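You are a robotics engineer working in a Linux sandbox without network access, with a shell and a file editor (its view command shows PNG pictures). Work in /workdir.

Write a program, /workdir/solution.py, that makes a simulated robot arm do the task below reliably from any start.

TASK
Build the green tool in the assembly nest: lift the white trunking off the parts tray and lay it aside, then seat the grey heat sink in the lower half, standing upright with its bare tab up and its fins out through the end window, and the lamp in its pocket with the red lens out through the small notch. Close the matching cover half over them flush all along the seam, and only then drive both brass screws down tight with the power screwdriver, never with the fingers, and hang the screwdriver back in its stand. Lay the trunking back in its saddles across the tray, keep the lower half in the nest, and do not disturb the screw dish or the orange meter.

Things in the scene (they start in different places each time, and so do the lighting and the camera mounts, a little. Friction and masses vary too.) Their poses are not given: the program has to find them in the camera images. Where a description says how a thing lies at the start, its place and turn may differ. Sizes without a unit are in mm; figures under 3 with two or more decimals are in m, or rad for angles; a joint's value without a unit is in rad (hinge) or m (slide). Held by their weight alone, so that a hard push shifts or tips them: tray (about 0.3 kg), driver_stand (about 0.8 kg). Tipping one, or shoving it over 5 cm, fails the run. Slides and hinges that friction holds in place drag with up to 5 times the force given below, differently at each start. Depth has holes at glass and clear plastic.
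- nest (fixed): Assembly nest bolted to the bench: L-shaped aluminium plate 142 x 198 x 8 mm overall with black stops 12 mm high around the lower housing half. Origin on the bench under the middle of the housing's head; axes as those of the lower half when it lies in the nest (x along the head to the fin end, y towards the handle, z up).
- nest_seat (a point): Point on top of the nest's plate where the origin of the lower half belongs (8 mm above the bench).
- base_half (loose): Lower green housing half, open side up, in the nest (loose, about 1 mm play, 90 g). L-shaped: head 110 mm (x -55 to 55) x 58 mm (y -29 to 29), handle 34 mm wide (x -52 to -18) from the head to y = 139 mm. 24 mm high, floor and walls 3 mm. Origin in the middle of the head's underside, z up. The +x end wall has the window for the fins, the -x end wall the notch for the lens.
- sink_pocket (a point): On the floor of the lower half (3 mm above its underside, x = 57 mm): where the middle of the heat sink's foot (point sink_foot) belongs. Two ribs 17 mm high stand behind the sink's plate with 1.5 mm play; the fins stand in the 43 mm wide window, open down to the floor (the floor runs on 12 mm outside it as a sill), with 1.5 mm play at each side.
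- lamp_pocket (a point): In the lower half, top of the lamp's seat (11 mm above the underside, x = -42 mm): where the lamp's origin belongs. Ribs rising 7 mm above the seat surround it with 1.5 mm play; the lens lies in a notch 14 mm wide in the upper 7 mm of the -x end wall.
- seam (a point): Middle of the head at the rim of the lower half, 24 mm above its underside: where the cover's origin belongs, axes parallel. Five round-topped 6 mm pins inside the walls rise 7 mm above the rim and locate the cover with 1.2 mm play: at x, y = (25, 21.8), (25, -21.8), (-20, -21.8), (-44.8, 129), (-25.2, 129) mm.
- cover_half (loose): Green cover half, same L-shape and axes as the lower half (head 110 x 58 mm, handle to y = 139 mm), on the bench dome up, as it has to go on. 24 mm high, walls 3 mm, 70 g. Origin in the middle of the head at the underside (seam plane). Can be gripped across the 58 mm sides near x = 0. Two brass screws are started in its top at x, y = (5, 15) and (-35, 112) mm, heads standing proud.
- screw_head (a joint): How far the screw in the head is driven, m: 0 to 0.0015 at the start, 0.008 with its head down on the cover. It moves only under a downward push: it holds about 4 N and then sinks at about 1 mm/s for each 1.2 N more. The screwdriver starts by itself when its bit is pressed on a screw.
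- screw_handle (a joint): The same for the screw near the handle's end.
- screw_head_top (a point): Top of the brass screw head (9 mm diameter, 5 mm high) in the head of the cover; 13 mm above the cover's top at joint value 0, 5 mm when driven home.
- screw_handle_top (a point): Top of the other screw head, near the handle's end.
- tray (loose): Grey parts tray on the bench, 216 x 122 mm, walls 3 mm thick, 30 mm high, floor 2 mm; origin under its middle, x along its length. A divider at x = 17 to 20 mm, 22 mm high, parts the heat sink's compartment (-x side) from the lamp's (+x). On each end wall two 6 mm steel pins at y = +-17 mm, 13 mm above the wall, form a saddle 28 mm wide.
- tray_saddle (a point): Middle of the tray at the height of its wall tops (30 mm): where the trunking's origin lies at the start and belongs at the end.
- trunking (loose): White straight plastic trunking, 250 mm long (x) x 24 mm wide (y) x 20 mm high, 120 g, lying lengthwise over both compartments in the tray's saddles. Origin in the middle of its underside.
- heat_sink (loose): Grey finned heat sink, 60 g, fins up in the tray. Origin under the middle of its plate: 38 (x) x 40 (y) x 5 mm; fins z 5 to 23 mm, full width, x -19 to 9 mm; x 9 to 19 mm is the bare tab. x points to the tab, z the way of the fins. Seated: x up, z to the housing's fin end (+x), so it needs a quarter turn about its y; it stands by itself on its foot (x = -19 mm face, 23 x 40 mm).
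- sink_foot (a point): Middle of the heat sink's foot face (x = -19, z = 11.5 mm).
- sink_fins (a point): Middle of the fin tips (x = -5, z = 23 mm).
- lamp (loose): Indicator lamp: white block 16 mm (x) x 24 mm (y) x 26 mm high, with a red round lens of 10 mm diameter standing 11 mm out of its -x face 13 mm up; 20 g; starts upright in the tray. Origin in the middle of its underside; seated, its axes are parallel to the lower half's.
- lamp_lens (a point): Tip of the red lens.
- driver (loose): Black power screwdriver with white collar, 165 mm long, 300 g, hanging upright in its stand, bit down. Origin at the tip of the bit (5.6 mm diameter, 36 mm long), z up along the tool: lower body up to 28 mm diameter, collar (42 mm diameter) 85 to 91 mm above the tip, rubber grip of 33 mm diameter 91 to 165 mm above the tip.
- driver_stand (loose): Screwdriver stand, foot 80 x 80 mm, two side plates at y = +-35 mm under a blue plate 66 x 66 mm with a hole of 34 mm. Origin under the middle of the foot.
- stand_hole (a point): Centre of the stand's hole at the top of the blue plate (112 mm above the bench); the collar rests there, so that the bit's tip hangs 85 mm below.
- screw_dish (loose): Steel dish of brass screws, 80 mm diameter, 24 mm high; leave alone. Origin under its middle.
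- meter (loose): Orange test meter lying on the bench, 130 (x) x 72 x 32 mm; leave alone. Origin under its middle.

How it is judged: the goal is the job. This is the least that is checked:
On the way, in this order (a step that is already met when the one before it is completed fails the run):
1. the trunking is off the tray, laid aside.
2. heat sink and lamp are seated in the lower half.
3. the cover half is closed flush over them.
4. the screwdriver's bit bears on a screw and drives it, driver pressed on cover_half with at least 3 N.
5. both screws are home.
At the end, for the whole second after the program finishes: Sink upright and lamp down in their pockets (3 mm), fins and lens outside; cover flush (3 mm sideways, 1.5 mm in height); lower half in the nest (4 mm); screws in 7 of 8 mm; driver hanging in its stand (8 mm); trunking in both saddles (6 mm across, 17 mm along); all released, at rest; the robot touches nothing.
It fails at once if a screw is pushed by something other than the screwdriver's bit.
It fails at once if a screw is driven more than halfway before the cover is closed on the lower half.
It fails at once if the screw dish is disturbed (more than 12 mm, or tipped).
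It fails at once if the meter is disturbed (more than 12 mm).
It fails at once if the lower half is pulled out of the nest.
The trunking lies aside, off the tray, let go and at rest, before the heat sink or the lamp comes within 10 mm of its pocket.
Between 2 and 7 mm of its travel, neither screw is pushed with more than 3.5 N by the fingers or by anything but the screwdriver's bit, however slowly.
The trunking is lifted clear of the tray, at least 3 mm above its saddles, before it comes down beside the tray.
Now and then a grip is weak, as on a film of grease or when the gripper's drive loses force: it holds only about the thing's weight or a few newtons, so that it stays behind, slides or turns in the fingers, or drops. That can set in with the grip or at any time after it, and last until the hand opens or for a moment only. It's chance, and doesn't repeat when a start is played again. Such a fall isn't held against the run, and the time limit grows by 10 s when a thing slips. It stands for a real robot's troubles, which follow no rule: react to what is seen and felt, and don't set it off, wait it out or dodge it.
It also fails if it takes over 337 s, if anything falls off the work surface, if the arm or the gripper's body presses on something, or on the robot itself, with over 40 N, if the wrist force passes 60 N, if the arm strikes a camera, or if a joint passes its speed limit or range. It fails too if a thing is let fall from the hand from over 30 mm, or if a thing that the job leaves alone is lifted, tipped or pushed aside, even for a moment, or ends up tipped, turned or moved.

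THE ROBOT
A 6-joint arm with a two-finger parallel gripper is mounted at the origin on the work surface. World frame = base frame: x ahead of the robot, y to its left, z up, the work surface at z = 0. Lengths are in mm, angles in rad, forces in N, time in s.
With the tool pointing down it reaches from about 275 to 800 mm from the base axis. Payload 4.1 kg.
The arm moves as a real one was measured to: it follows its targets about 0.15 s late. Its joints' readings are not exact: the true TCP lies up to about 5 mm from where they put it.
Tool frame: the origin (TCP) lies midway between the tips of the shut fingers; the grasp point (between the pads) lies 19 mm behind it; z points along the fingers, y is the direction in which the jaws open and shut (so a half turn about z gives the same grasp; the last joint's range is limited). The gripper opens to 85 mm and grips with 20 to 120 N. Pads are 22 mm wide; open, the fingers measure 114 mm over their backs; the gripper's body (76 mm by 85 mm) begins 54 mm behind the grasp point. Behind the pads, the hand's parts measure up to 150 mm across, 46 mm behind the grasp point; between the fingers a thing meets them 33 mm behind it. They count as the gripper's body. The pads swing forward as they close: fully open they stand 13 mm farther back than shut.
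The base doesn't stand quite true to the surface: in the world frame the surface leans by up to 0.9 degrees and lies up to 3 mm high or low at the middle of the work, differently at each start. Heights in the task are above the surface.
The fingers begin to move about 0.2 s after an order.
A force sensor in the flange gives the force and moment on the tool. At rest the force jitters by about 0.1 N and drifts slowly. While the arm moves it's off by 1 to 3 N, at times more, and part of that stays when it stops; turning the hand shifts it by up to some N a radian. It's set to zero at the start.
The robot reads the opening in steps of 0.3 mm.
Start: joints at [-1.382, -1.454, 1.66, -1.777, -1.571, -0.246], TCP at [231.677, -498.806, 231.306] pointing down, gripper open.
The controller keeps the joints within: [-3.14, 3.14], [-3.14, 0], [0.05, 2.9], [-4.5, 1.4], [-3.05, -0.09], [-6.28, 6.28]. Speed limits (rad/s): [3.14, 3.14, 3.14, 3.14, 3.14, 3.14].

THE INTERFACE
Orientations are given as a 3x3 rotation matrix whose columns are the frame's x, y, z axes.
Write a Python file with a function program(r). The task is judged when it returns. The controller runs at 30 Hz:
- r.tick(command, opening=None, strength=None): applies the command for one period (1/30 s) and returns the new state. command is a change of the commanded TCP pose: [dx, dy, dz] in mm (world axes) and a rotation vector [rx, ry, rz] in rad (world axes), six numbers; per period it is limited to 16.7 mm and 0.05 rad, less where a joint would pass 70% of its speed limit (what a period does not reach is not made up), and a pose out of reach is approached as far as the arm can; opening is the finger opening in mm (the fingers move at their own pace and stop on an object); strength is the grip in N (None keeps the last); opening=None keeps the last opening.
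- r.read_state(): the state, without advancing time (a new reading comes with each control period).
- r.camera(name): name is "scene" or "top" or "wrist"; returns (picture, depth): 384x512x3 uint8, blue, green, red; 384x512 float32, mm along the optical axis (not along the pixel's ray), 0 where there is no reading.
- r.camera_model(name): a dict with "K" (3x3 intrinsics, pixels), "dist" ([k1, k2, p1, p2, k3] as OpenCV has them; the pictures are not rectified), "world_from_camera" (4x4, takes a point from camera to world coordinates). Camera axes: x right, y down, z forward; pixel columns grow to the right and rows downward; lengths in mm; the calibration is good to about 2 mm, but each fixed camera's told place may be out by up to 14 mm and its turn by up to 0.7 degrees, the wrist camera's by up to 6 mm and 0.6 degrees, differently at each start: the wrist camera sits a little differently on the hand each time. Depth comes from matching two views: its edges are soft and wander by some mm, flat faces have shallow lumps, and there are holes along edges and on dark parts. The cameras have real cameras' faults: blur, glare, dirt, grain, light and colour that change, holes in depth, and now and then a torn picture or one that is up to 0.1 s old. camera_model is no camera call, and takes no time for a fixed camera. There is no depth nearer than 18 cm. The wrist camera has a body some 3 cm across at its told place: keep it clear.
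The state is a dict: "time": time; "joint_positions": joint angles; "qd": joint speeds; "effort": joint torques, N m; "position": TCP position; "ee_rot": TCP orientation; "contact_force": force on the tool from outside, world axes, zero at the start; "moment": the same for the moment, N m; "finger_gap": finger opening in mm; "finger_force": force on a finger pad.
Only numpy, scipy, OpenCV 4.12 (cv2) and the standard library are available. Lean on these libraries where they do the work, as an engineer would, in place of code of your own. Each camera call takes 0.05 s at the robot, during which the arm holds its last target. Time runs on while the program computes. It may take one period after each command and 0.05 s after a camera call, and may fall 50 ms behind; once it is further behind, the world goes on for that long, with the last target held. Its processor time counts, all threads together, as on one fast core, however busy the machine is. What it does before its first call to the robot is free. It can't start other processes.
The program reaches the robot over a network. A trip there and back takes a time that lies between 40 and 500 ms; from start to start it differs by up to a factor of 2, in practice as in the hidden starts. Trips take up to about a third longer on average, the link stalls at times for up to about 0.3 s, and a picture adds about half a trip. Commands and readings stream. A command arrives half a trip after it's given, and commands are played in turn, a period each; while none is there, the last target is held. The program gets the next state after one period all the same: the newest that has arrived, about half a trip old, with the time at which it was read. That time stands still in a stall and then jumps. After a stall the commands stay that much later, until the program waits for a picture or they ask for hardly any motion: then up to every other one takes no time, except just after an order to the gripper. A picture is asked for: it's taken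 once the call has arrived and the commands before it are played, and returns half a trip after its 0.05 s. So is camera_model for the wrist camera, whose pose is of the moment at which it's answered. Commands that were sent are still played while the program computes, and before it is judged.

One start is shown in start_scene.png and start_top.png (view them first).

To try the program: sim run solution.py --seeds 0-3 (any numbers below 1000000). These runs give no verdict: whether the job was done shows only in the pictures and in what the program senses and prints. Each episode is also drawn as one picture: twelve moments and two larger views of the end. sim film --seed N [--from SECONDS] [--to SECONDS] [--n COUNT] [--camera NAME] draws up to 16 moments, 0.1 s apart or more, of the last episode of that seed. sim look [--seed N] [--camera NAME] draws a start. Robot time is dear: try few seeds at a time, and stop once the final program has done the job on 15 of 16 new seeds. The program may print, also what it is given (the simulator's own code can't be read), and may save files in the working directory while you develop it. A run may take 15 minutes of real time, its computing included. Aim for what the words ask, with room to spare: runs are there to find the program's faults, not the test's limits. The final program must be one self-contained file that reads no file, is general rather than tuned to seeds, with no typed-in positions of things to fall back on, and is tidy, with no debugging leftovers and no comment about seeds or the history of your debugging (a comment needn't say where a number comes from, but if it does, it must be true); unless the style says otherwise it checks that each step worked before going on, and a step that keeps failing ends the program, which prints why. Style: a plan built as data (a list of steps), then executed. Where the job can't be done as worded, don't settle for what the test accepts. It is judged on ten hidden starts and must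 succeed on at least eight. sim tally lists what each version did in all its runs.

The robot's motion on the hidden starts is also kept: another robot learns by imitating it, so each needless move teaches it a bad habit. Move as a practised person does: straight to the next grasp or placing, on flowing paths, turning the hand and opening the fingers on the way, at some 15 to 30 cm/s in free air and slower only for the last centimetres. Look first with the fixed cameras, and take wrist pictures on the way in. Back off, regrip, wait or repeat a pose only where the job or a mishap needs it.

View /workdir/start_scene.png

View /workdir/start_top.png

```bash
cd /workdir; ls -la; sim --help; sim run --help; sim look --help; sim film --help; nproc; python3 -c "import numpy,scipy,cv2;print(numpy.__version__,scipy.__version__,cv2.__version__)"; python3 -c "import matplotlib"
```

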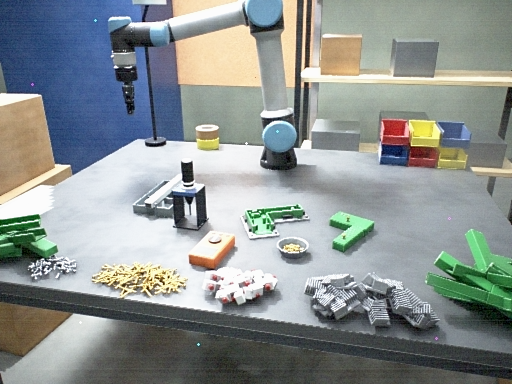

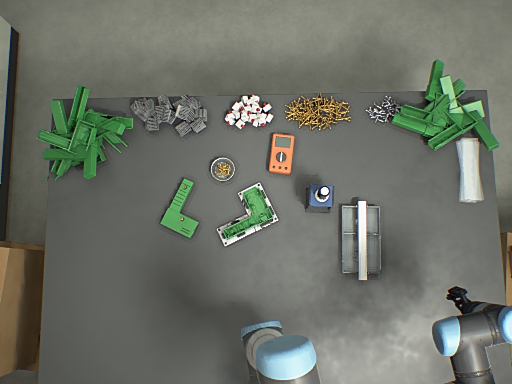

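```text
total 560
drwxr-xr-x  3 agent agent   4096 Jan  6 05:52 .
drwxr-xr-x 23 root  root    4096 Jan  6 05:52 ..
drwxr-xr-x  2 agent agent   4096 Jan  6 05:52 pics
-rw-r--r--  1 agent agent 334903 Jan  1  1970 start_scene.png
-rw-r--r--  1 agent agent 221752 Jan  1  1970 start_top.png
usage: sim [-h] {run,look,film,tally} ...

positional arguments:
  {run,look,film,tally}

options:
  -h, --help            show this help message and exit
usage: sim run [-h] [--seeds SEEDS] [--film] program

positional arguments:
  program

options:
  -h, --help     show this help message and exit
  --seeds SEEDS
  --film
usage: sim look [-h] [--seed SEED] [--camera CAMERA]

options:
  -h, --help       show this help message and exit
  --seed SEED
  --camera CAMERA
usage: sim film [-h] [--seed SEED] [--from START] [--to STOP] [--n N]
                [--camera CAMERA]

options:
  -h, --help       show this help message and exit
  --seed SEED
  --from START
  --to STOP
  --n N
  --camera CAMERA
4
2.3.5 1.16.1 4.12.0
Traceback (most recent call last):
  File "<string>", line 1, in <module>
    import matplotlib
ModuleNotFoundError: No module named 'matplotlib'
```

```bash
cd /workdir; for s in 1 2 3 4 5 6; do sim look --seed $s --camera top; done; sim look --seed 1 --camera wrist; ls pics; sim tally
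```

```text
picture: /workdir/pics/look_1.png
picture: /workdir/pics/look_2.png
picture: /workdir/pics/look_3.png
picture: /workdir/pics/look_4.png
picture: /workdir/pics/look_5.png
picture: /workdir/pics/look_6.png
picture: /workdir/pics/look_7.png
look_1.png
look_2.png
look_3.png
look_4.png
look_5.png
look_6.png
look_7.png
no runs yet
```

```bash
cd /workdir; python3 -c "
import cv2,numpy as np
ims=[cv2.imread(f'pics/look_{i}.png') for i in range(1,8)]
print([i.shape for i in ims])
cv2.imwrite('m.png',np.vstack([np.hstack(ims[0:3]),np.hstack(ims[3:6])]))
"
```

View /workdir/m.png

View /workdir/pics/look_7.png

```text
[(384, 512, 3), (384, 512, 3), (384, 512, 3), (384, 512, 3), (384, 512, 3), (384, 512, 3), (384, 512, 3)]
```

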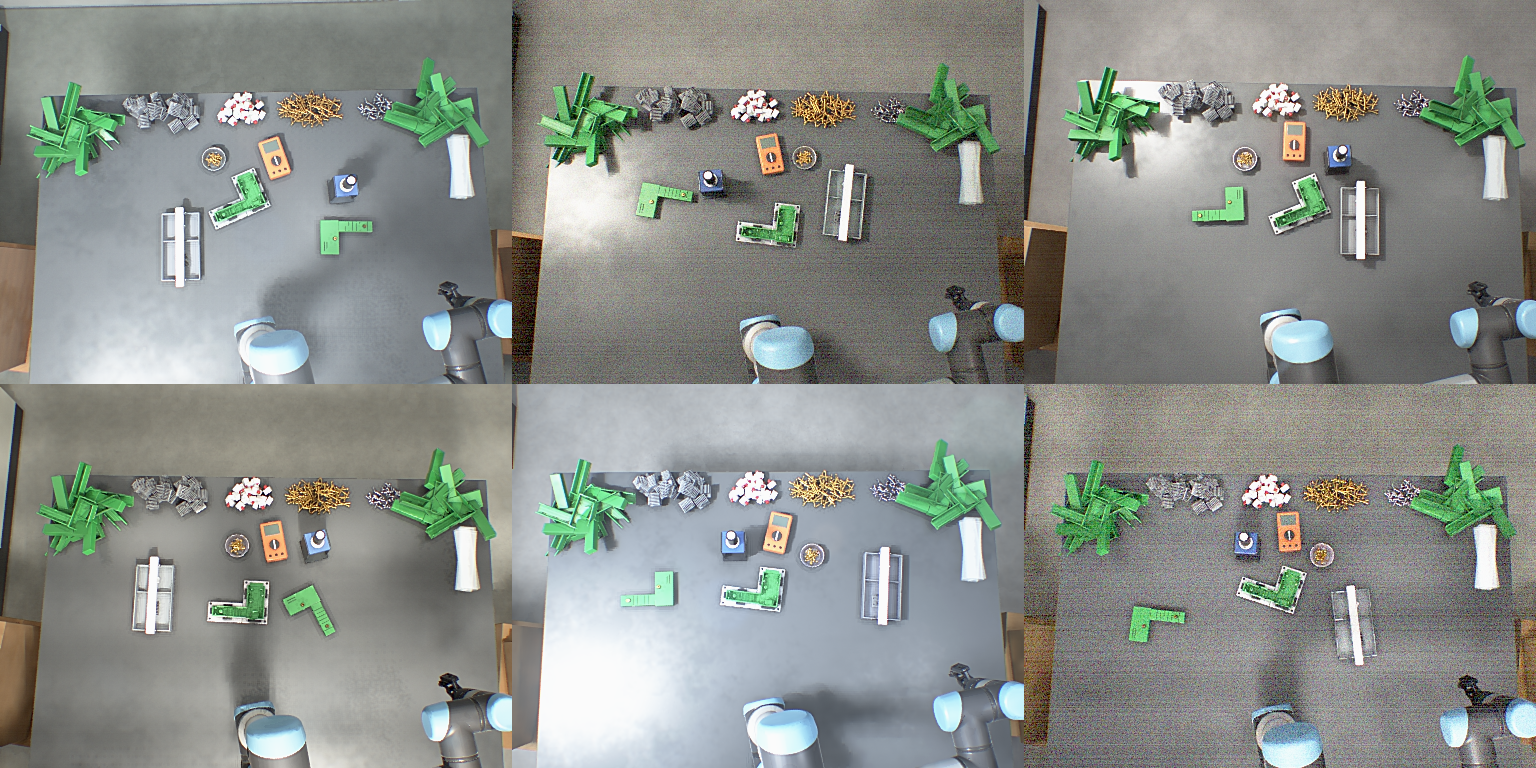

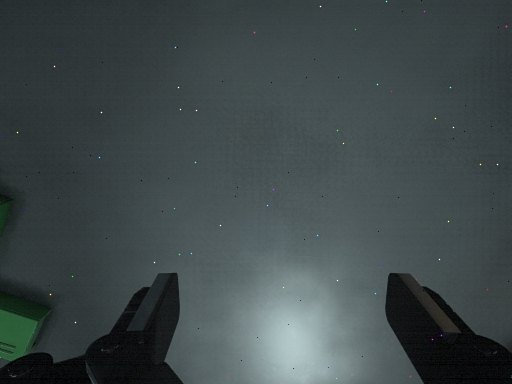

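```bash
cd /workdir; mkdir -p data; cat > probe0.py <<'E'
import numpy as np, pickle, time, os
def program(r):
    np.set_printoptions(precision=3,suppress=True)
    s=r.read_state(); print(s)
    D={'s':s}
    for n in ['top','scene','wrist']:
        t=time.time()
        D[n]=(r.camera(n),r.camera_model(n)); print(n,D[n][1], r.read_state()['time'])
    D['top2']=(r.camera('top'),r.camera_model('top'))
    k=len([f for f in os.listdir('/workdir/data') if f.startswith('p0_')])
    pickle.dump(D,open(f'/workdir/data/p0_{k}.pkl','wb'))
E
time sim run probe0.py --seeds 1-1; ls data; sim tally
```

```text
seed 1: ran (2.53 s)
  peaks (forces smoothed over 0.04 s; joint_speed as a share of its limit): {'wrist_N': 0.03, 'joint_speed': 0.0}
  printed:
    {'time': 0.0, 'joint_positions': array([-1.382, -1.454,  1.66 , -1.777, -1.571, -0.246]), 'qd': array([-0.   ,  0.   , -0.001,  0.   ,  0.002,  0.001]), 'effort': array([  0.378, -27.938, -22.618,  -2.549,   0.062,   0.043]), 'position': array([ 231.677, -498.809,  231.309]), 'ee_rot': array([[ 0.421, -0.907, -0.   ],
           [-0.907, -0.421, -0.   ],
           [ 0.   ,  0.   , -1.   ]]), 'contact_force': array([0., 0., 0.]), 'moment': array([0.005, 0.003, 0.002]), 'finger_force': 0.0, 'finger_gap': 85.39999999999999}
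    top {'K': array([[472.  ,   0.  , 259.42],
           [  0.  , 472.  , 197.34],
           [  0.  ,   0.  ,   1.  ]]), 'dist': array([0., 0., 0., 0., 0.]), 'world_from_camera': array([[  -0.02 ,   -0.99 ,    0.14 ,  346.769],
           [  -1.   ,    0.021,    0.006,   23.113],
           [  -0.009,   -0.14 ,   -0.99 , 1551.097],
           [   0.   ,    0.   ,    0.   ,    1.   ]])} 0.2083
    scene {'K': array([[428.84,   0.  , 255.5 ],
           [  0.  , 428.84, 191.5 ],
           [  0.  ,   0.  ,   1.  ]]), 'dist': array([0., 0., 0., 0., 0.]), 'world_from_camera': array([[  -0.198,    0.379,   -0.904, 1618.098],
           [   0.98 ,    0.089,   -0.178,  235.644],
           [   0.013,   -0.921,   -0.389,  530.156],
           [   0.   ,    0.   ,    0.   ,    1.   ]])} 0.4667
    wrist {'K': array([[347.8  ,   0.   , 257.852],
           [  0.   , 347.8  , 200.948],
           [  0.   ,   0.   ,   1.   ]]), 'dist': array([0.153, 0.   , 0.   , 0.   , 0.   ]), 'world_from_camera': array([[  -0.907,   -0.4  ,   -0.129,  276.992],
           [  -0.42 ,    0.864,    0.276, -564.005],
           [   0.001,    0.305,   -0.952,  374.064],
           [   0.   ,    0.   ,    0.   ,    1.   ]])} 0.875
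1 run
p0_0.pkl
version 1, probe0.py: 1 runs, on seeds 1; peak wrist force 0 N, highest fall 0 mm, largest shift of a thing to be left alone 0 mm
The program as it stands hasn't run.

real	0m23.831s
user	0m0.123s
sys	0m0.031s
```

```bash
cd /workdir; time sim run probe0.py --seeds 2-8 | grep -v "^ *\[" | cut -c1-200 | head -80; ls data; cat > v0.py <<'E'
import pickle,numpy as np,cv2
np.set_printoptions(precision=3,suppress=True)
for k in range(8):
    D=pickle.load(open(f'data/p0_{k}.pkl','rb'))
    s=D['s'];T=np.eye(4);T[:3,:3]=s['ee_rot'];T[:3,3]=s['position']
    m=D['wrist'][1]
    print(k,m['K'].ravel()[[0,2,5]],m['dist'],'\n',np.linalg.inv(T)@m['world_from_camera'], D['top'][1]['dist'],D['scene'][1]['dist'])
E
python3 v0.py
```

```text
seed 2: ran (2.36 s)
  peaks (forces smoothed over 0.04 s; joint_speed as a share of its limit): {'wrist_N': 0.03, 'joint_speed': 0.0}
  printed:
    {'time': 0.0, 'joint_positions': array([-1.382, -1.454,  1.66 , -1.777, -1.571, -0.246]), 'qd': array([-0.   , -0.001,  0.002, -0.   ,  0.001, -0.001]), 'effort': array([ -0.239, -27.661, -22.692,
    top {'K': array([[472.  ,   0.  , 259.42],
    scene {'K': array([[428.84,   0.  , 255.5 ],
    wrist {'K': array([[347.8  ,   0.   , 257.852],
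seed 3: ran (2.27 s)
  peaks (forces smoothed over 0.04 s; joint_speed as a share of its limit): {'wrist_N': 0.03, 'joint_speed': 0.0}
  printed:
    {'time': 0.0, 'joint_positions': array([-1.382, -1.454,  1.66 , -1.777, -1.571, -0.246]), 'qd': array([-0.001,  0.001,  0.   ,  0.001,  0.   , -0.001]), 'effort': array([ -0.45 , -28.047, -22.652,
    top {'K': array([[472.  ,   0.  , 259.42],
    scene {'K': array([[428.84,   0.  , 255.5 ],
    wrist {'K': array([[347.8  ,   0.   , 257.852],
seed 4: ran (2.53 s)
  peaks (forces smoothed over 0.04 s; joint_speed as a share of its limit): {'wrist_N': 0.02, 'joint_speed': 0.0}
  printed:
    {'time': 0.0, 'joint_positions': array([-1.382, -1.454,  1.66 , -1.777, -1.571, -0.246]), 'qd': array([ 0.   ,  0.001, -0.001, -0.001, -0.   ,  0.   ]), 'effort': array([  0.31 , -28.111, -22.639,
    top {'K': array([[472.  ,   0.  , 259.42],
    scene {'K': array([[428.84,   0.  , 255.5 ],
    wrist {'K': array([[347.8  ,   0.   , 257.852],
seed 5: ran (2.6 s)
  peaks (forces smoothed over 0.04 s; joint_speed as a share of its limit): {'wrist_N': 0.02, 'joint_speed': 0.0}
  printed:
    {'time': 0.0, 'joint_positions': array([-1.382, -1.454,  1.66 , -1.777, -1.571, -0.246]), 'qd': array([-0.   ,  0.002, -0.   , -0.002,  0.001,  0.   ]), 'effort': array([ -0.224, -27.664, -22.766,
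    top {'K': array([[472.  ,   0.  , 259.42],
    scene {'K': array([[428.84,   0.  , 255.5 ],
    wrist {'K': array([[347.8  ,   0.   , 257.852],
seed 6: ran (2.39 s)
  peaks (forces smoothed over 0.04 s; joint_speed as a share of its limit): {'wrist_N': 0.02, 'joint_speed': 0.0}
  printed:
    {'time': 0.0, 'joint_positions': array([-1.382, -1.454,  1.66 , -1.777, -1.571, -0.246]), 'qd': array([-0.001,  0.001,  0.   , -0.001, -0.001,  0.   ]), 'effort': array([  0.23 , -27.901, -22.664,
    top {'K': array([[472.  ,   0.  , 259.42],
    scene {'K': array([[428.84,   0.  , 255.5 ],
    wrist {'K': array([[347.8  ,   0.   , 257.852],
seed 7: ran (2.2 s)
  peaks (forces smoothed over 0.04 s; joint_speed as a share of its limit): {'wrist_N': 0.02, 'joint_speed': 0.0}
  printed:
    {'time': 0.0, 'joint_positions': array([-1.382, -1.454,  1.66 , -1.777, -1.571, -0.246]), 'qd': array([-0.001,  0.   ,  0.001, -0.   ,  0.002, -0.001]), 'effort': array([ -0.394, -27.612, -22.738,
    top {'K': array([[472.  ,   0.  , 259.42],
    scene {'K': array([[428.84,   0.  , 255.5 ],
    wrist {'K': array([[347.8  ,   0.   , 257.852],
seed 8: ran (2.23 s)
  peaks (forces smoothed over 0.04 s; joint_speed as a share of its limit): {'wrist_N': 0.03, 'joint_speed': 0.0}
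  printed:
    {'time': 0.0, 'joint_positions': array([-1.382, -1.454,  1.66 , -1.777, -1.571, -0.246]), 'qd': array([-0.   ,  0.001,  0.   , -0.   ,  0.001,  0.   ]), 'effort': array([  0.185, -28.126, -22.712,
    top {'K': array([[472.  ,   0.  , 259.42],
    scene {'K': array([[428.84,   0.  , 255.5 ],
    wrist {'K': array([[347.8  ,   0.   , 257.852],
7 run
p0_0.pkl
p0_1.pkl
p0_2.pkl
p0_3.pkl
p0_4.pkl
p0_5.pkl
p0_6.pkl
p0_7.pkl
0 [347.8   257.852 200.948] [0.153 0.    0.    0.    0.   ] 
 [[  -0.001   -0.952   -0.305   78.219]
 [   1.      -0.001    0.001  -13.635]
 [  -0.001   -0.305    0.952 -142.754]
 [   0.       0.       0.       1.   ]] [0. 0. 0. 0. 0.] [0. 0. 0. 0. 0.]
1 [347.8   257.852 200.948] [0.153 0.    0.    0.    0.   ] 
 [[  -0.001   -0.952   -0.305   78.22 ]
 [   1.      -0.001    0.001  -13.635]
 [  -0.001   -0.305    0.952 -142.756]
 [   0.       0.       0.       1.   ]] [0. 0. 0. 0. 0.] [0. 0. 0. 0. 0.]
2 [347.8   257.852 200.948] [0.153 0.    0.    0.    0.   ] 
 [[  -0.001   -0.952   -0.305   78.224]
 [   1.      -0.001    0.001  -13.627]
 [  -0.001   -0.305    0.952 -142.762]
 [   0.       0.       0.       1.   ]] [0. 0. 0. 0. 0.] [0. 0. 0. 0. 0.]
3 [347.8   257.852 200.948] [0.153 0.    0.    0.    0.   ] 
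 [[  -0.001   -0.952   -0.305   78.22 ]
 [   1.      -0.001    0.001  -13.635]
 [  -0.001   -0.305    0.952 -142.753]
 [   0.       0.       0.       1.   ]] [0. 0. 0. 0. 0.] [0. 0. 0. 0. 0.]
4 [347.8   257.852 200.948] [0.153 0.    0.    0.    0.   ] 
 [[  -0.001   -0.952   -0.305   78.223]
 [   1.      -0.001    0.001  -13.634]
 [  -0.001   -0.305    0.952 -142.763]
 [   0.       0.       0.       1.   ]] [0. 0. 0. 0. 0.] [0. 0. 0. 0. 0.]
5 [347.8   257.852 200.948] [0.153 0.    0.    0.    0.   ] 
 [[  -0.001   -0.952   -0.305   78.22 ]
 [   1.      -0.001    0.001  -13.635]
 [  -0.001   -0.305    0.952 -142.756]
 [   0.       0.       0.       1.   ]] [0. 0. 0. 0. 0.] [0. 0. 0. 0. 0.]
6 [347.8   257.852 200.948] [0.153 0.    0.    0.    0.   ] 
 [[  -0.001   -0.952   -0.305   78.219]
 [   1.      -0.001    0.001  -13.633]
 [  -0.001   -0.305    0.952 -142.755]
 [   0.       0.       0.       1.   ]] [0. 0. 0. 0. 0.] [0. 0. 0. 0. 0.]
7 [347.8   257.852 200.948] [0.153 0.    0.    0.    0.   ] 
 [[  -0.001   -0.952   -0.305   78.221]
 [   1.      -0.001    0.001  -13.635]
 [  -0.001   -0.305    0.952 -142.756]
 [   0.       0.       0.       1.   ]] [0. 0. 0. 0. 0.] [0. 0. 0. 0. 0.]

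real	0m44.804s
user	0m0.121s
sys	0m0.043s
```

```bash
cd /workdir; cat > util.py <<'E'
import pickle,numpy as np,cv2
np.set_printoptions(precision=3,suppress=True,linewidth=160)
def cloud(depth,m):
    v,u=np.mgrid[:384,:512]
    p=cv2.undistortPoints(np.stack([u,v],-1).reshape(-1,1,2).astype(np.float32),m['K'],m['dist']).reshape(384,512,2)
    P=np.dstack([p*depth[...,None],depth])
    T=m['world_from_camera']
    return P@T[:3,:3].T+T[:3,3]
def cm(z,lo,hi,valid):
    c=cv2.applyColorMap(np.clip((z-lo)/(hi-lo)*255,0,255).astype(np.uint8),cv2.COLORMAP_TURBO);c[~valid]=0;return c
E
cat > v1.py <<'E'
from util import *
rows=[]
for k in [0,1,5]:
    D=pickle.load(open(f'data/p0_{k}.pkl','rb'))
    (im,d),m=D['top'];W=cloud(d,m)
    c=cm(W[...,2],-20,70,d>0)
    rows.append(np.hstack([cv2.resize(a[100:310,90:420],None,fx=2.5,fy=2.5,interpolation=cv2.INTER_NEAREST) for a in (im,c)]))
cv2.imwrite('m.png',np.vstack(rows))
E
python3 v1.py
```

View /workdir/m.png

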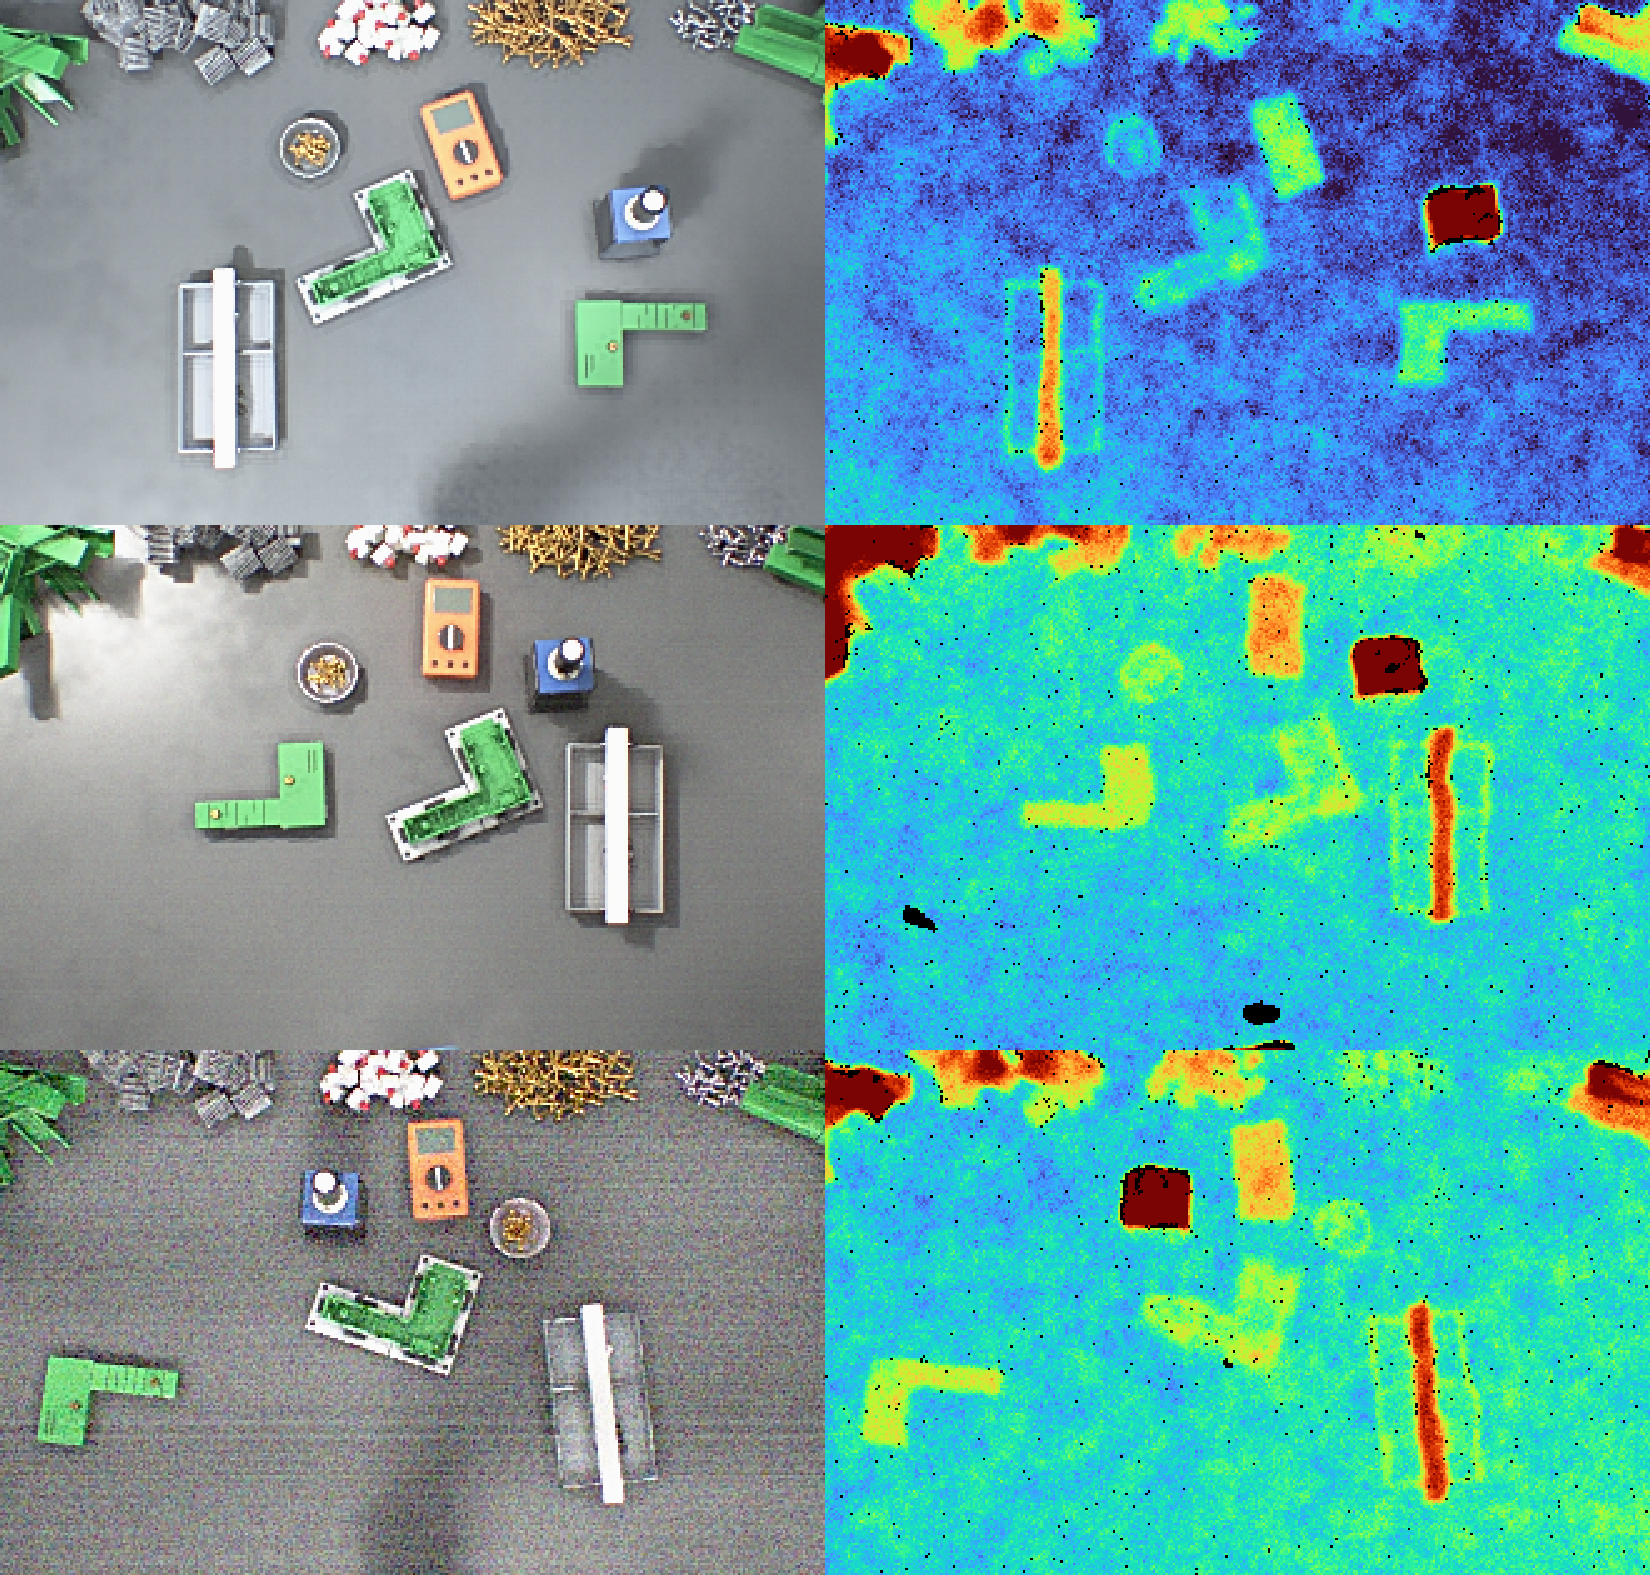

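```bash
cd /workdir; rm pics/*; for s in $(seq 10 33); do sim look --seed $s --camera top >/dev/null; done; ls pics | head -30; python3 -c "
import cv2,numpy as np,glob,re
fs=sorted(glob.glob('pics/look_*.png'),key=lambda f:int(re.findall(r'\d+',f)[0]))
ims=[cv2.imread(f)[90:320,90:430] for f in fs]
cv2.imwrite('m.png',np.vstack([np.hstack(ims[i:i+4]) for i in range(0,24,4)]))
"
cat > fk.py <<'E'
import numpy as np
np.set_printoptions(precision=3,suppress=True)
import pickle
s=pickle.load(open('data/p0_0.pkl','rb'))['s']
def fk(q,d,a):
    T=np.eye(4)
    for qi,di,ai,al in zip(q,d,a,[np.pi/2,0,0,np.pi/2,-np.pi/2,0]):
        c,s_,ca,sa=np.cos(qi),np.sin(qi),np.cos(al),np.sin(al)
        T=T@np.array([[c,-s_*ca,s_*sa,ai*c],[s_,c*ca,-c*sa,ai*s_],[0,sa,ca,di],[0,0,0,1]])
    return T
print(fk(s['joint_positions'],[162.5,0,0,133.3,99.7,99.6],[0,-425,-392.2,0,0,0]))
print(fk(s['joint_positions'],[89.159,0,0,109.15,94.65,82.3],[0,-425,-392.25,0,0,0]))
print(s['position'],s['ee_rot'])
E
python3 fk.py
```

View /workdir/m.png

```text
look_10.png
look_11.png
look_12.png
look_13.png
look_14.png
look_15.png
look_16.png
look_17.png
look_18.png
look_19.png
look_20.png
look_21.png
look_22.png
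look_23.png
look_24.png
look_25.png
look_26.png
look_27.png
look_28.png
look_29.png
look_30.png
look_31.png
look_8.png
look_9.png
[[   0.907    0.421    0.    -230.97 ]
 [   0.421   -0.907    0.     498.836]
 [   0.      -0.      -1.     404.568]
 [   0.       0.       0.       1.   ]]
[[   0.907    0.421    0.    -206.311]
 [   0.421   -0.907    0.     498.453]
 [   0.      -0.      -1.     348.517]
 [   0.       0.       0.       1.   ]]
[ 231.677 -498.809  231.309] [[ 0.421 -0.907 -0.   ]
 [-0.907 -0.421 -0.   ]
 [ 0.     0.    -1.   ]]
```

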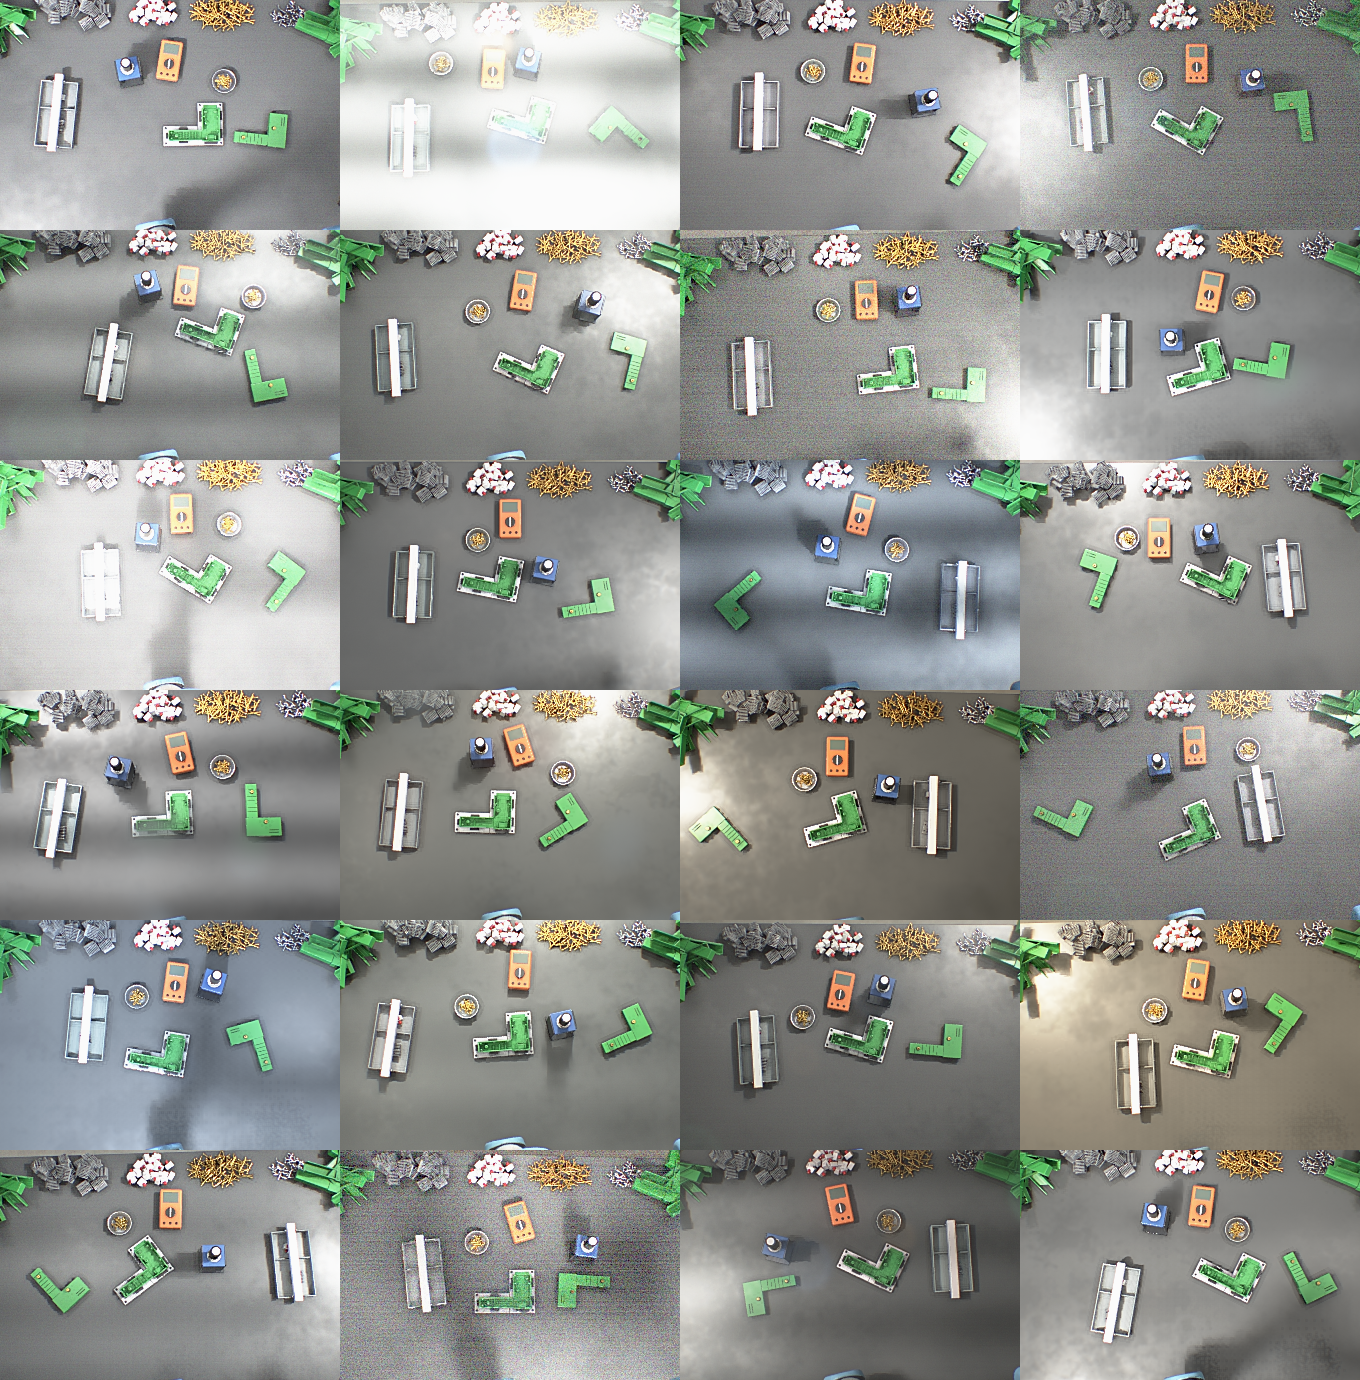

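```bash
cd /workdir; cat > base.py <<'E'
import numpy as np, cv2
from scipy.spatial.transform import Rotation as Rot
DT=1/30
def pose(p=(0,0,0),R=None):
    T=np.eye(4);T[:3,3]=p
    if R is not None:T[:3,:3]=R
    return T
def rz(a):return Rot.from_rotvec([0,0,a]).as_matrix()
def ry(a):return Rot.from_rotvec([0,a,0]).as_matrix()
DOWN=np.diag([1.,-1,-1])
def apply(T,P):return np.asarray(P,float)@T[:3,:3].T+T[:3,3]
def rays(m):
    v,u=np.mgrid[:384,:512]
    p=cv2.undistortPoints(np.stack([u,v],-1).reshape(-1,1,2).astype(np.float32),m['K'],m['dist']).reshape(384,512,2)
    return np.dstack([p,np.ones((384,512))])
def fit_plane(P,tol):
    A=np.c_[P[:,:2],np.ones(len(P))];c=np.array([0,0,np.median(P[:,2])])
    for t in (4*tol,2*tol,tol,tol):
        k=abs(P[:,2]-A@c)<t;c=np.linalg.lstsq(A[k],P[k,2],rcond=None)[0]
    return c
CELL=4.;X0,X1,Y0,Y1=160,900,-640,640
HEAD=(-55,55,-29,29);HANDLE=(-52,-18,29,139)
def stamp(rects,yaw,n,grow=0):
    g=(np.mgrid[-n:n+1,-n:n+1]*CELL).reshape(2,-1).T@rz(yaw)[:2,:2]
    d=np.min([np.max([a-g[:,0],g[:,0]-b,c-g[:,1],g[:,1]-e],0) for a,b,c,e in rects],0)
    return np.clip((grow-d)/CELL+.5,0,1).reshape(2*n+1,-1).astype(np.float32)
def bank(rects,yaws,n,gap,ring):
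    out=[]
    for y in yaws:
        a=stamp(rects,y,n);b=stamp(rects,y,n,gap+ring)-stamp(rects,y,n,gap)
        out.append((y,a/a.sum()-b/b.sum()))
    return out
LB=bank([HEAD,HANDLE],np.radians(np.arange(0,360,5)),48,12,16)
TB=bank([(-125,125,-10,10)],np.radians(np.arange(-90,90,3)),42,8,16)
def best(f,B,mask=None):
    S=np.array([cv2.filter2D(f,-1,k,borderType=cv2.BORDER_CONSTANT) for _,k in B])
    return S
def peak(S,B):
    a,i,j=np.unravel_index(S.argmax(),S.shape)
    return np.array([X0+i*CELL,Y0+j*CELL,B[a][0],S[a,i,j]])
def survey(im,d,m):
    T=m['world_from_camera'];W=apply(T,rays(m)*d[...,None])
    ok=(d>0)&(W[...,0]>X0)&(W[...,0]<X1)&(abs(W[...,1])<Y1)
    c=fit_plane(W[ok][::5],6)
    h=np.where(d>0,W[...,2]-W[...,0]*c[0]-W[...,1]*c[1]-c[2],0).astype(np.float32)
    h=cv2.inpaint(h,(d==0).astype(np.uint8),2,cv2.INPAINT_NS)
    gx,gy=np.meshgrid(np.arange(X0,X1,CELL),np.arange(Y0,Y1,CELL),indexing='ij')
    def ortho(a,z):
        P=apply(np.linalg.inv(T),np.dstack([gx,gy,gx*c[0]+gy*c[1]+c[2]+z]))
        uv=(P/P[...,2:])@m['K'].T
        return cv2.remap(a,uv[...,0].astype(np.float32),uv[...,1].astype(np.float32),cv2.INTER_LINEAR)
    f=cv2.GaussianBlur(im,(0,0),.8).astype(np.float32)
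    green=np.clip((f[...,1]-np.maximum(f[...,0],f[...,2]))/25,0,1)
    H=ortho(h,22)
    S=best(np.clip(H,-10,26)/24+ortho(green,22)-np.clip(H-36,0,30)/20,LB)
    Ls=[]
    for _ in range(3):
        p=peak(S,LB);Ls.append(p);S[:,np.hypot(gx-p[0],gy-p[1])<110]=0
    def ringh(p):
        i,j=int((p[0]-X0)/CELL),int((p[1]-Y0)/CELL);n=48
        Hp=np.pad(H,n)[i:i+2*n+1,j:j+2*n+1]
        a=stamp([HEAD,HANDLE],p[2],n,-6);b=stamp([HEAD,HANDLE],p[2],n,14)-stamp([HEAD,HANDLE],p[2],n,3)
        return (Hp*a).sum()/a.sum()-(Hp*b).sum()/b.sum()
    rh=[ringh(p) for p in Ls[:2]]
    nest,cover=(Ls[0],Ls[1]) if rh[0]<rh[1] else (Ls[1],Ls[0])
    H5=ortho(h,50)
    trunk=peak(best(np.clip(H5,0,50)-np.clip(H5-62,0,50),TB),TB)
    H1=ortho(h,112)
    tall=((H1>85)&(H1<215)).astype(np.float32)
    k=bank([(-33,33,-33,33)],[0],22,22,20)
    stand=peak(best(tall,k),k)
    return dict(nest=nest,cover=cover,trunk=trunk,stand=stand,third=Ls[2],rh=np.array(rh),plane=c)
class Arm:
    def __init__(s,r):
        s.r=r;s.s=r.read_state();s.T=pose(s.s['position'],s.s['ee_rot']);s.log=[]
    def step(s,T,**k):
        d=np.r_[T[:3,3]-s.T[:3,3],Rot.from_matrix(T[:3,:3]@s.T[:3,:3].T).as_rotvec()]
        s.s=s.r.tick(d,**k);s.T=T.copy();s.log.append((s.T,s.s))
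    def hold(s,t,**k):
        for _ in range(round(t/DT)):s.step(s.T,**k)
    def move(s,T,v=250,**k):
        A=s.T;dp=T[:3,3]-A[:3,3];w=Rot.from_matrix(T[:3,:3]@A[:3,:3].T).as_rotvec()
        L=np.linalg.norm(dp)
        t=max(1.57*L/v,1.57*np.linalg.norm(w)/1.3,np.sqrt(L/150),.3);n=int(t/DT)+1
        for i in range(1,n+1):
            u=(1-np.cos(np.pi*i/n))/2
            s.step(pose(A[:3,3]+u*dp,Rot.from_rotvec(u*w).as_matrix()@A[:3,:3]),**k)
    def snap(s):
        s.hold(.3);im,d=s.r.camera('wrist');s.s=s.r.read_state()
        return dict(im=im,d=d,T=pose(s.s['position'],s.s['ee_rot']),cmd=s.T.copy(),s=s.s)
E
cat > v2.py <<'E'
from util import *;from base import *;import time
for k in range(8):
    D=pickle.load(open(f'data/p0_{k}.pkl','rb'))
    (im,d),m=D['top'];t=time.time();o=survey(im,d,m);print(k,round(time.time()-t,2),o)
E
python3 v2.py
```

```text
0 1.63 {'nest': array([584.   ,  60.   ,   0.349,   1.537]), 'cover': array([ 428.   , -192.   ,    3.142,    1.899]), 'trunk': array([408.   , 288.   ,   0.   ,  40.331]), 'stand': array([ 584.   , -240.   ,    0.   ,    0.896]), 'third': array([ 844.   , -604.   ,    0.611,    1.236]), 'rh': array([21.955,  4.406], dtype=float32), 'plane': array([-0.014,  0.01 , -0.469])}
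1 1.43 {'nest': array([556.   , -68.   ,   0.436,   1.504]), 'cover': array([528.   , 184.   ,   0.087,   1.81 ]), 'trunk': array([ 484.   , -224.   ,    0.   ,   41.387]), 'stand': array([ 672.   , -144.   ,    0.   ,    0.908]), 'third': array([ 836.   , -608.   ,    6.196,    1.273]), 'rh': array([21.047,  3.451], dtype=float32), 'plane': array([ 0.015, -0.003,  0.069])}
2 1.27 {'nest': array([496.   , -36.   ,   6.196,   1.462]), 'cover': array([568.   , 412.   ,   2.967,   1.849]), 'trunk': array([ 568.   , -232.   ,   -0.105,   40.609]), 'stand': array([620.   , 196.   ,   0.   ,   0.896]), 'third': array([ 844.   , -604.   ,    6.109,    1.195]), 'rh': array([21.211,  2.168], dtype=float32), 'plane': array([ 0.009,  0.014, -1.363])}
3 1.39 {'nest': array([536.   ,  12.   ,   6.109,   1.582]), 'cover': array([544.  , 356.  ,   0.  ,   1.87]), 'trunk': array([ 540.   , -352.   ,   -0.105,   40.076]), 'stand': array([676.   , 120.   ,   0.   ,   0.956]), 'third': array([ 832.   , -608.   ,    6.196,    1.307]), 'rh': array([20.913,  4.309], dtype=float32), 'plane': array([-0.   ,  0.013, -8.151])}
4 1.39 {'nest': array([504.   ,  40.   ,   0.   ,   1.562]), 'cover': array([ 508.   , -112.   ,    2.007,    1.853]), 'trunk': array([520.   , 372.   ,   0.   ,  41.487]), 'stand': array([ 684.   , -152.   ,    0.   ,    0.973]), 'third': array([ 832.   , -608.   ,    0.   ,    1.221]), 'rh': array([21.489,  4.687], dtype=float32), 'plane': array([-0.011, -0.002, -0.482])}
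5 1.46 {'nest': array([552.   , -16.   ,   6.021,   1.503]), 'cover': array([428.   , 460.   ,   3.054,   1.722]), 'trunk': array([ 436.   , -228.   ,    0.105,   41.062]), 'stand': array([684.   , 116.   ,   0.   ,   0.943]), 'third': array([ 832.   , -604.   ,    6.109,    1.309]), 'rh': array([20.608,  3.721], dtype=float32), 'plane': array([-0.007, -0.006, 12.017])}
6 1.43 {'nest': array([476.   , -44.   ,   6.109,   1.49 ]), 'cover': array([ 568.   , -328.   ,    5.061,    1.895]), 'trunk': array([444.   , 356.   ,  -0.052,  40.954]), 'stand': array([568.   ,  56.   ,   0.   ,   0.867]), 'third': array([ 840.   , -608.   ,    6.196,    1.205]), 'rh': array([22.189,  2.677], dtype=float32), 'plane': array([ 0.015,  0.012, -6.341])}
7 1.39 {'nest': array([508.   ,   0.   ,   6.196,   1.56 ]), 'cover': array([408.   , 336.   ,   3.491,   1.8  ]), 'trunk': array([ 416.   , -292.   ,   -0.105,   39.947]), 'stand': array([604.   , 108.   ,   0.   ,   0.917]), 'third': array([ 836.   , -608.   ,    6.109,    1.326]), 'rh': array([19.769,  5.473], dtype=float32), 'plane': array([-0.004, -0.002,  6.625])}
```

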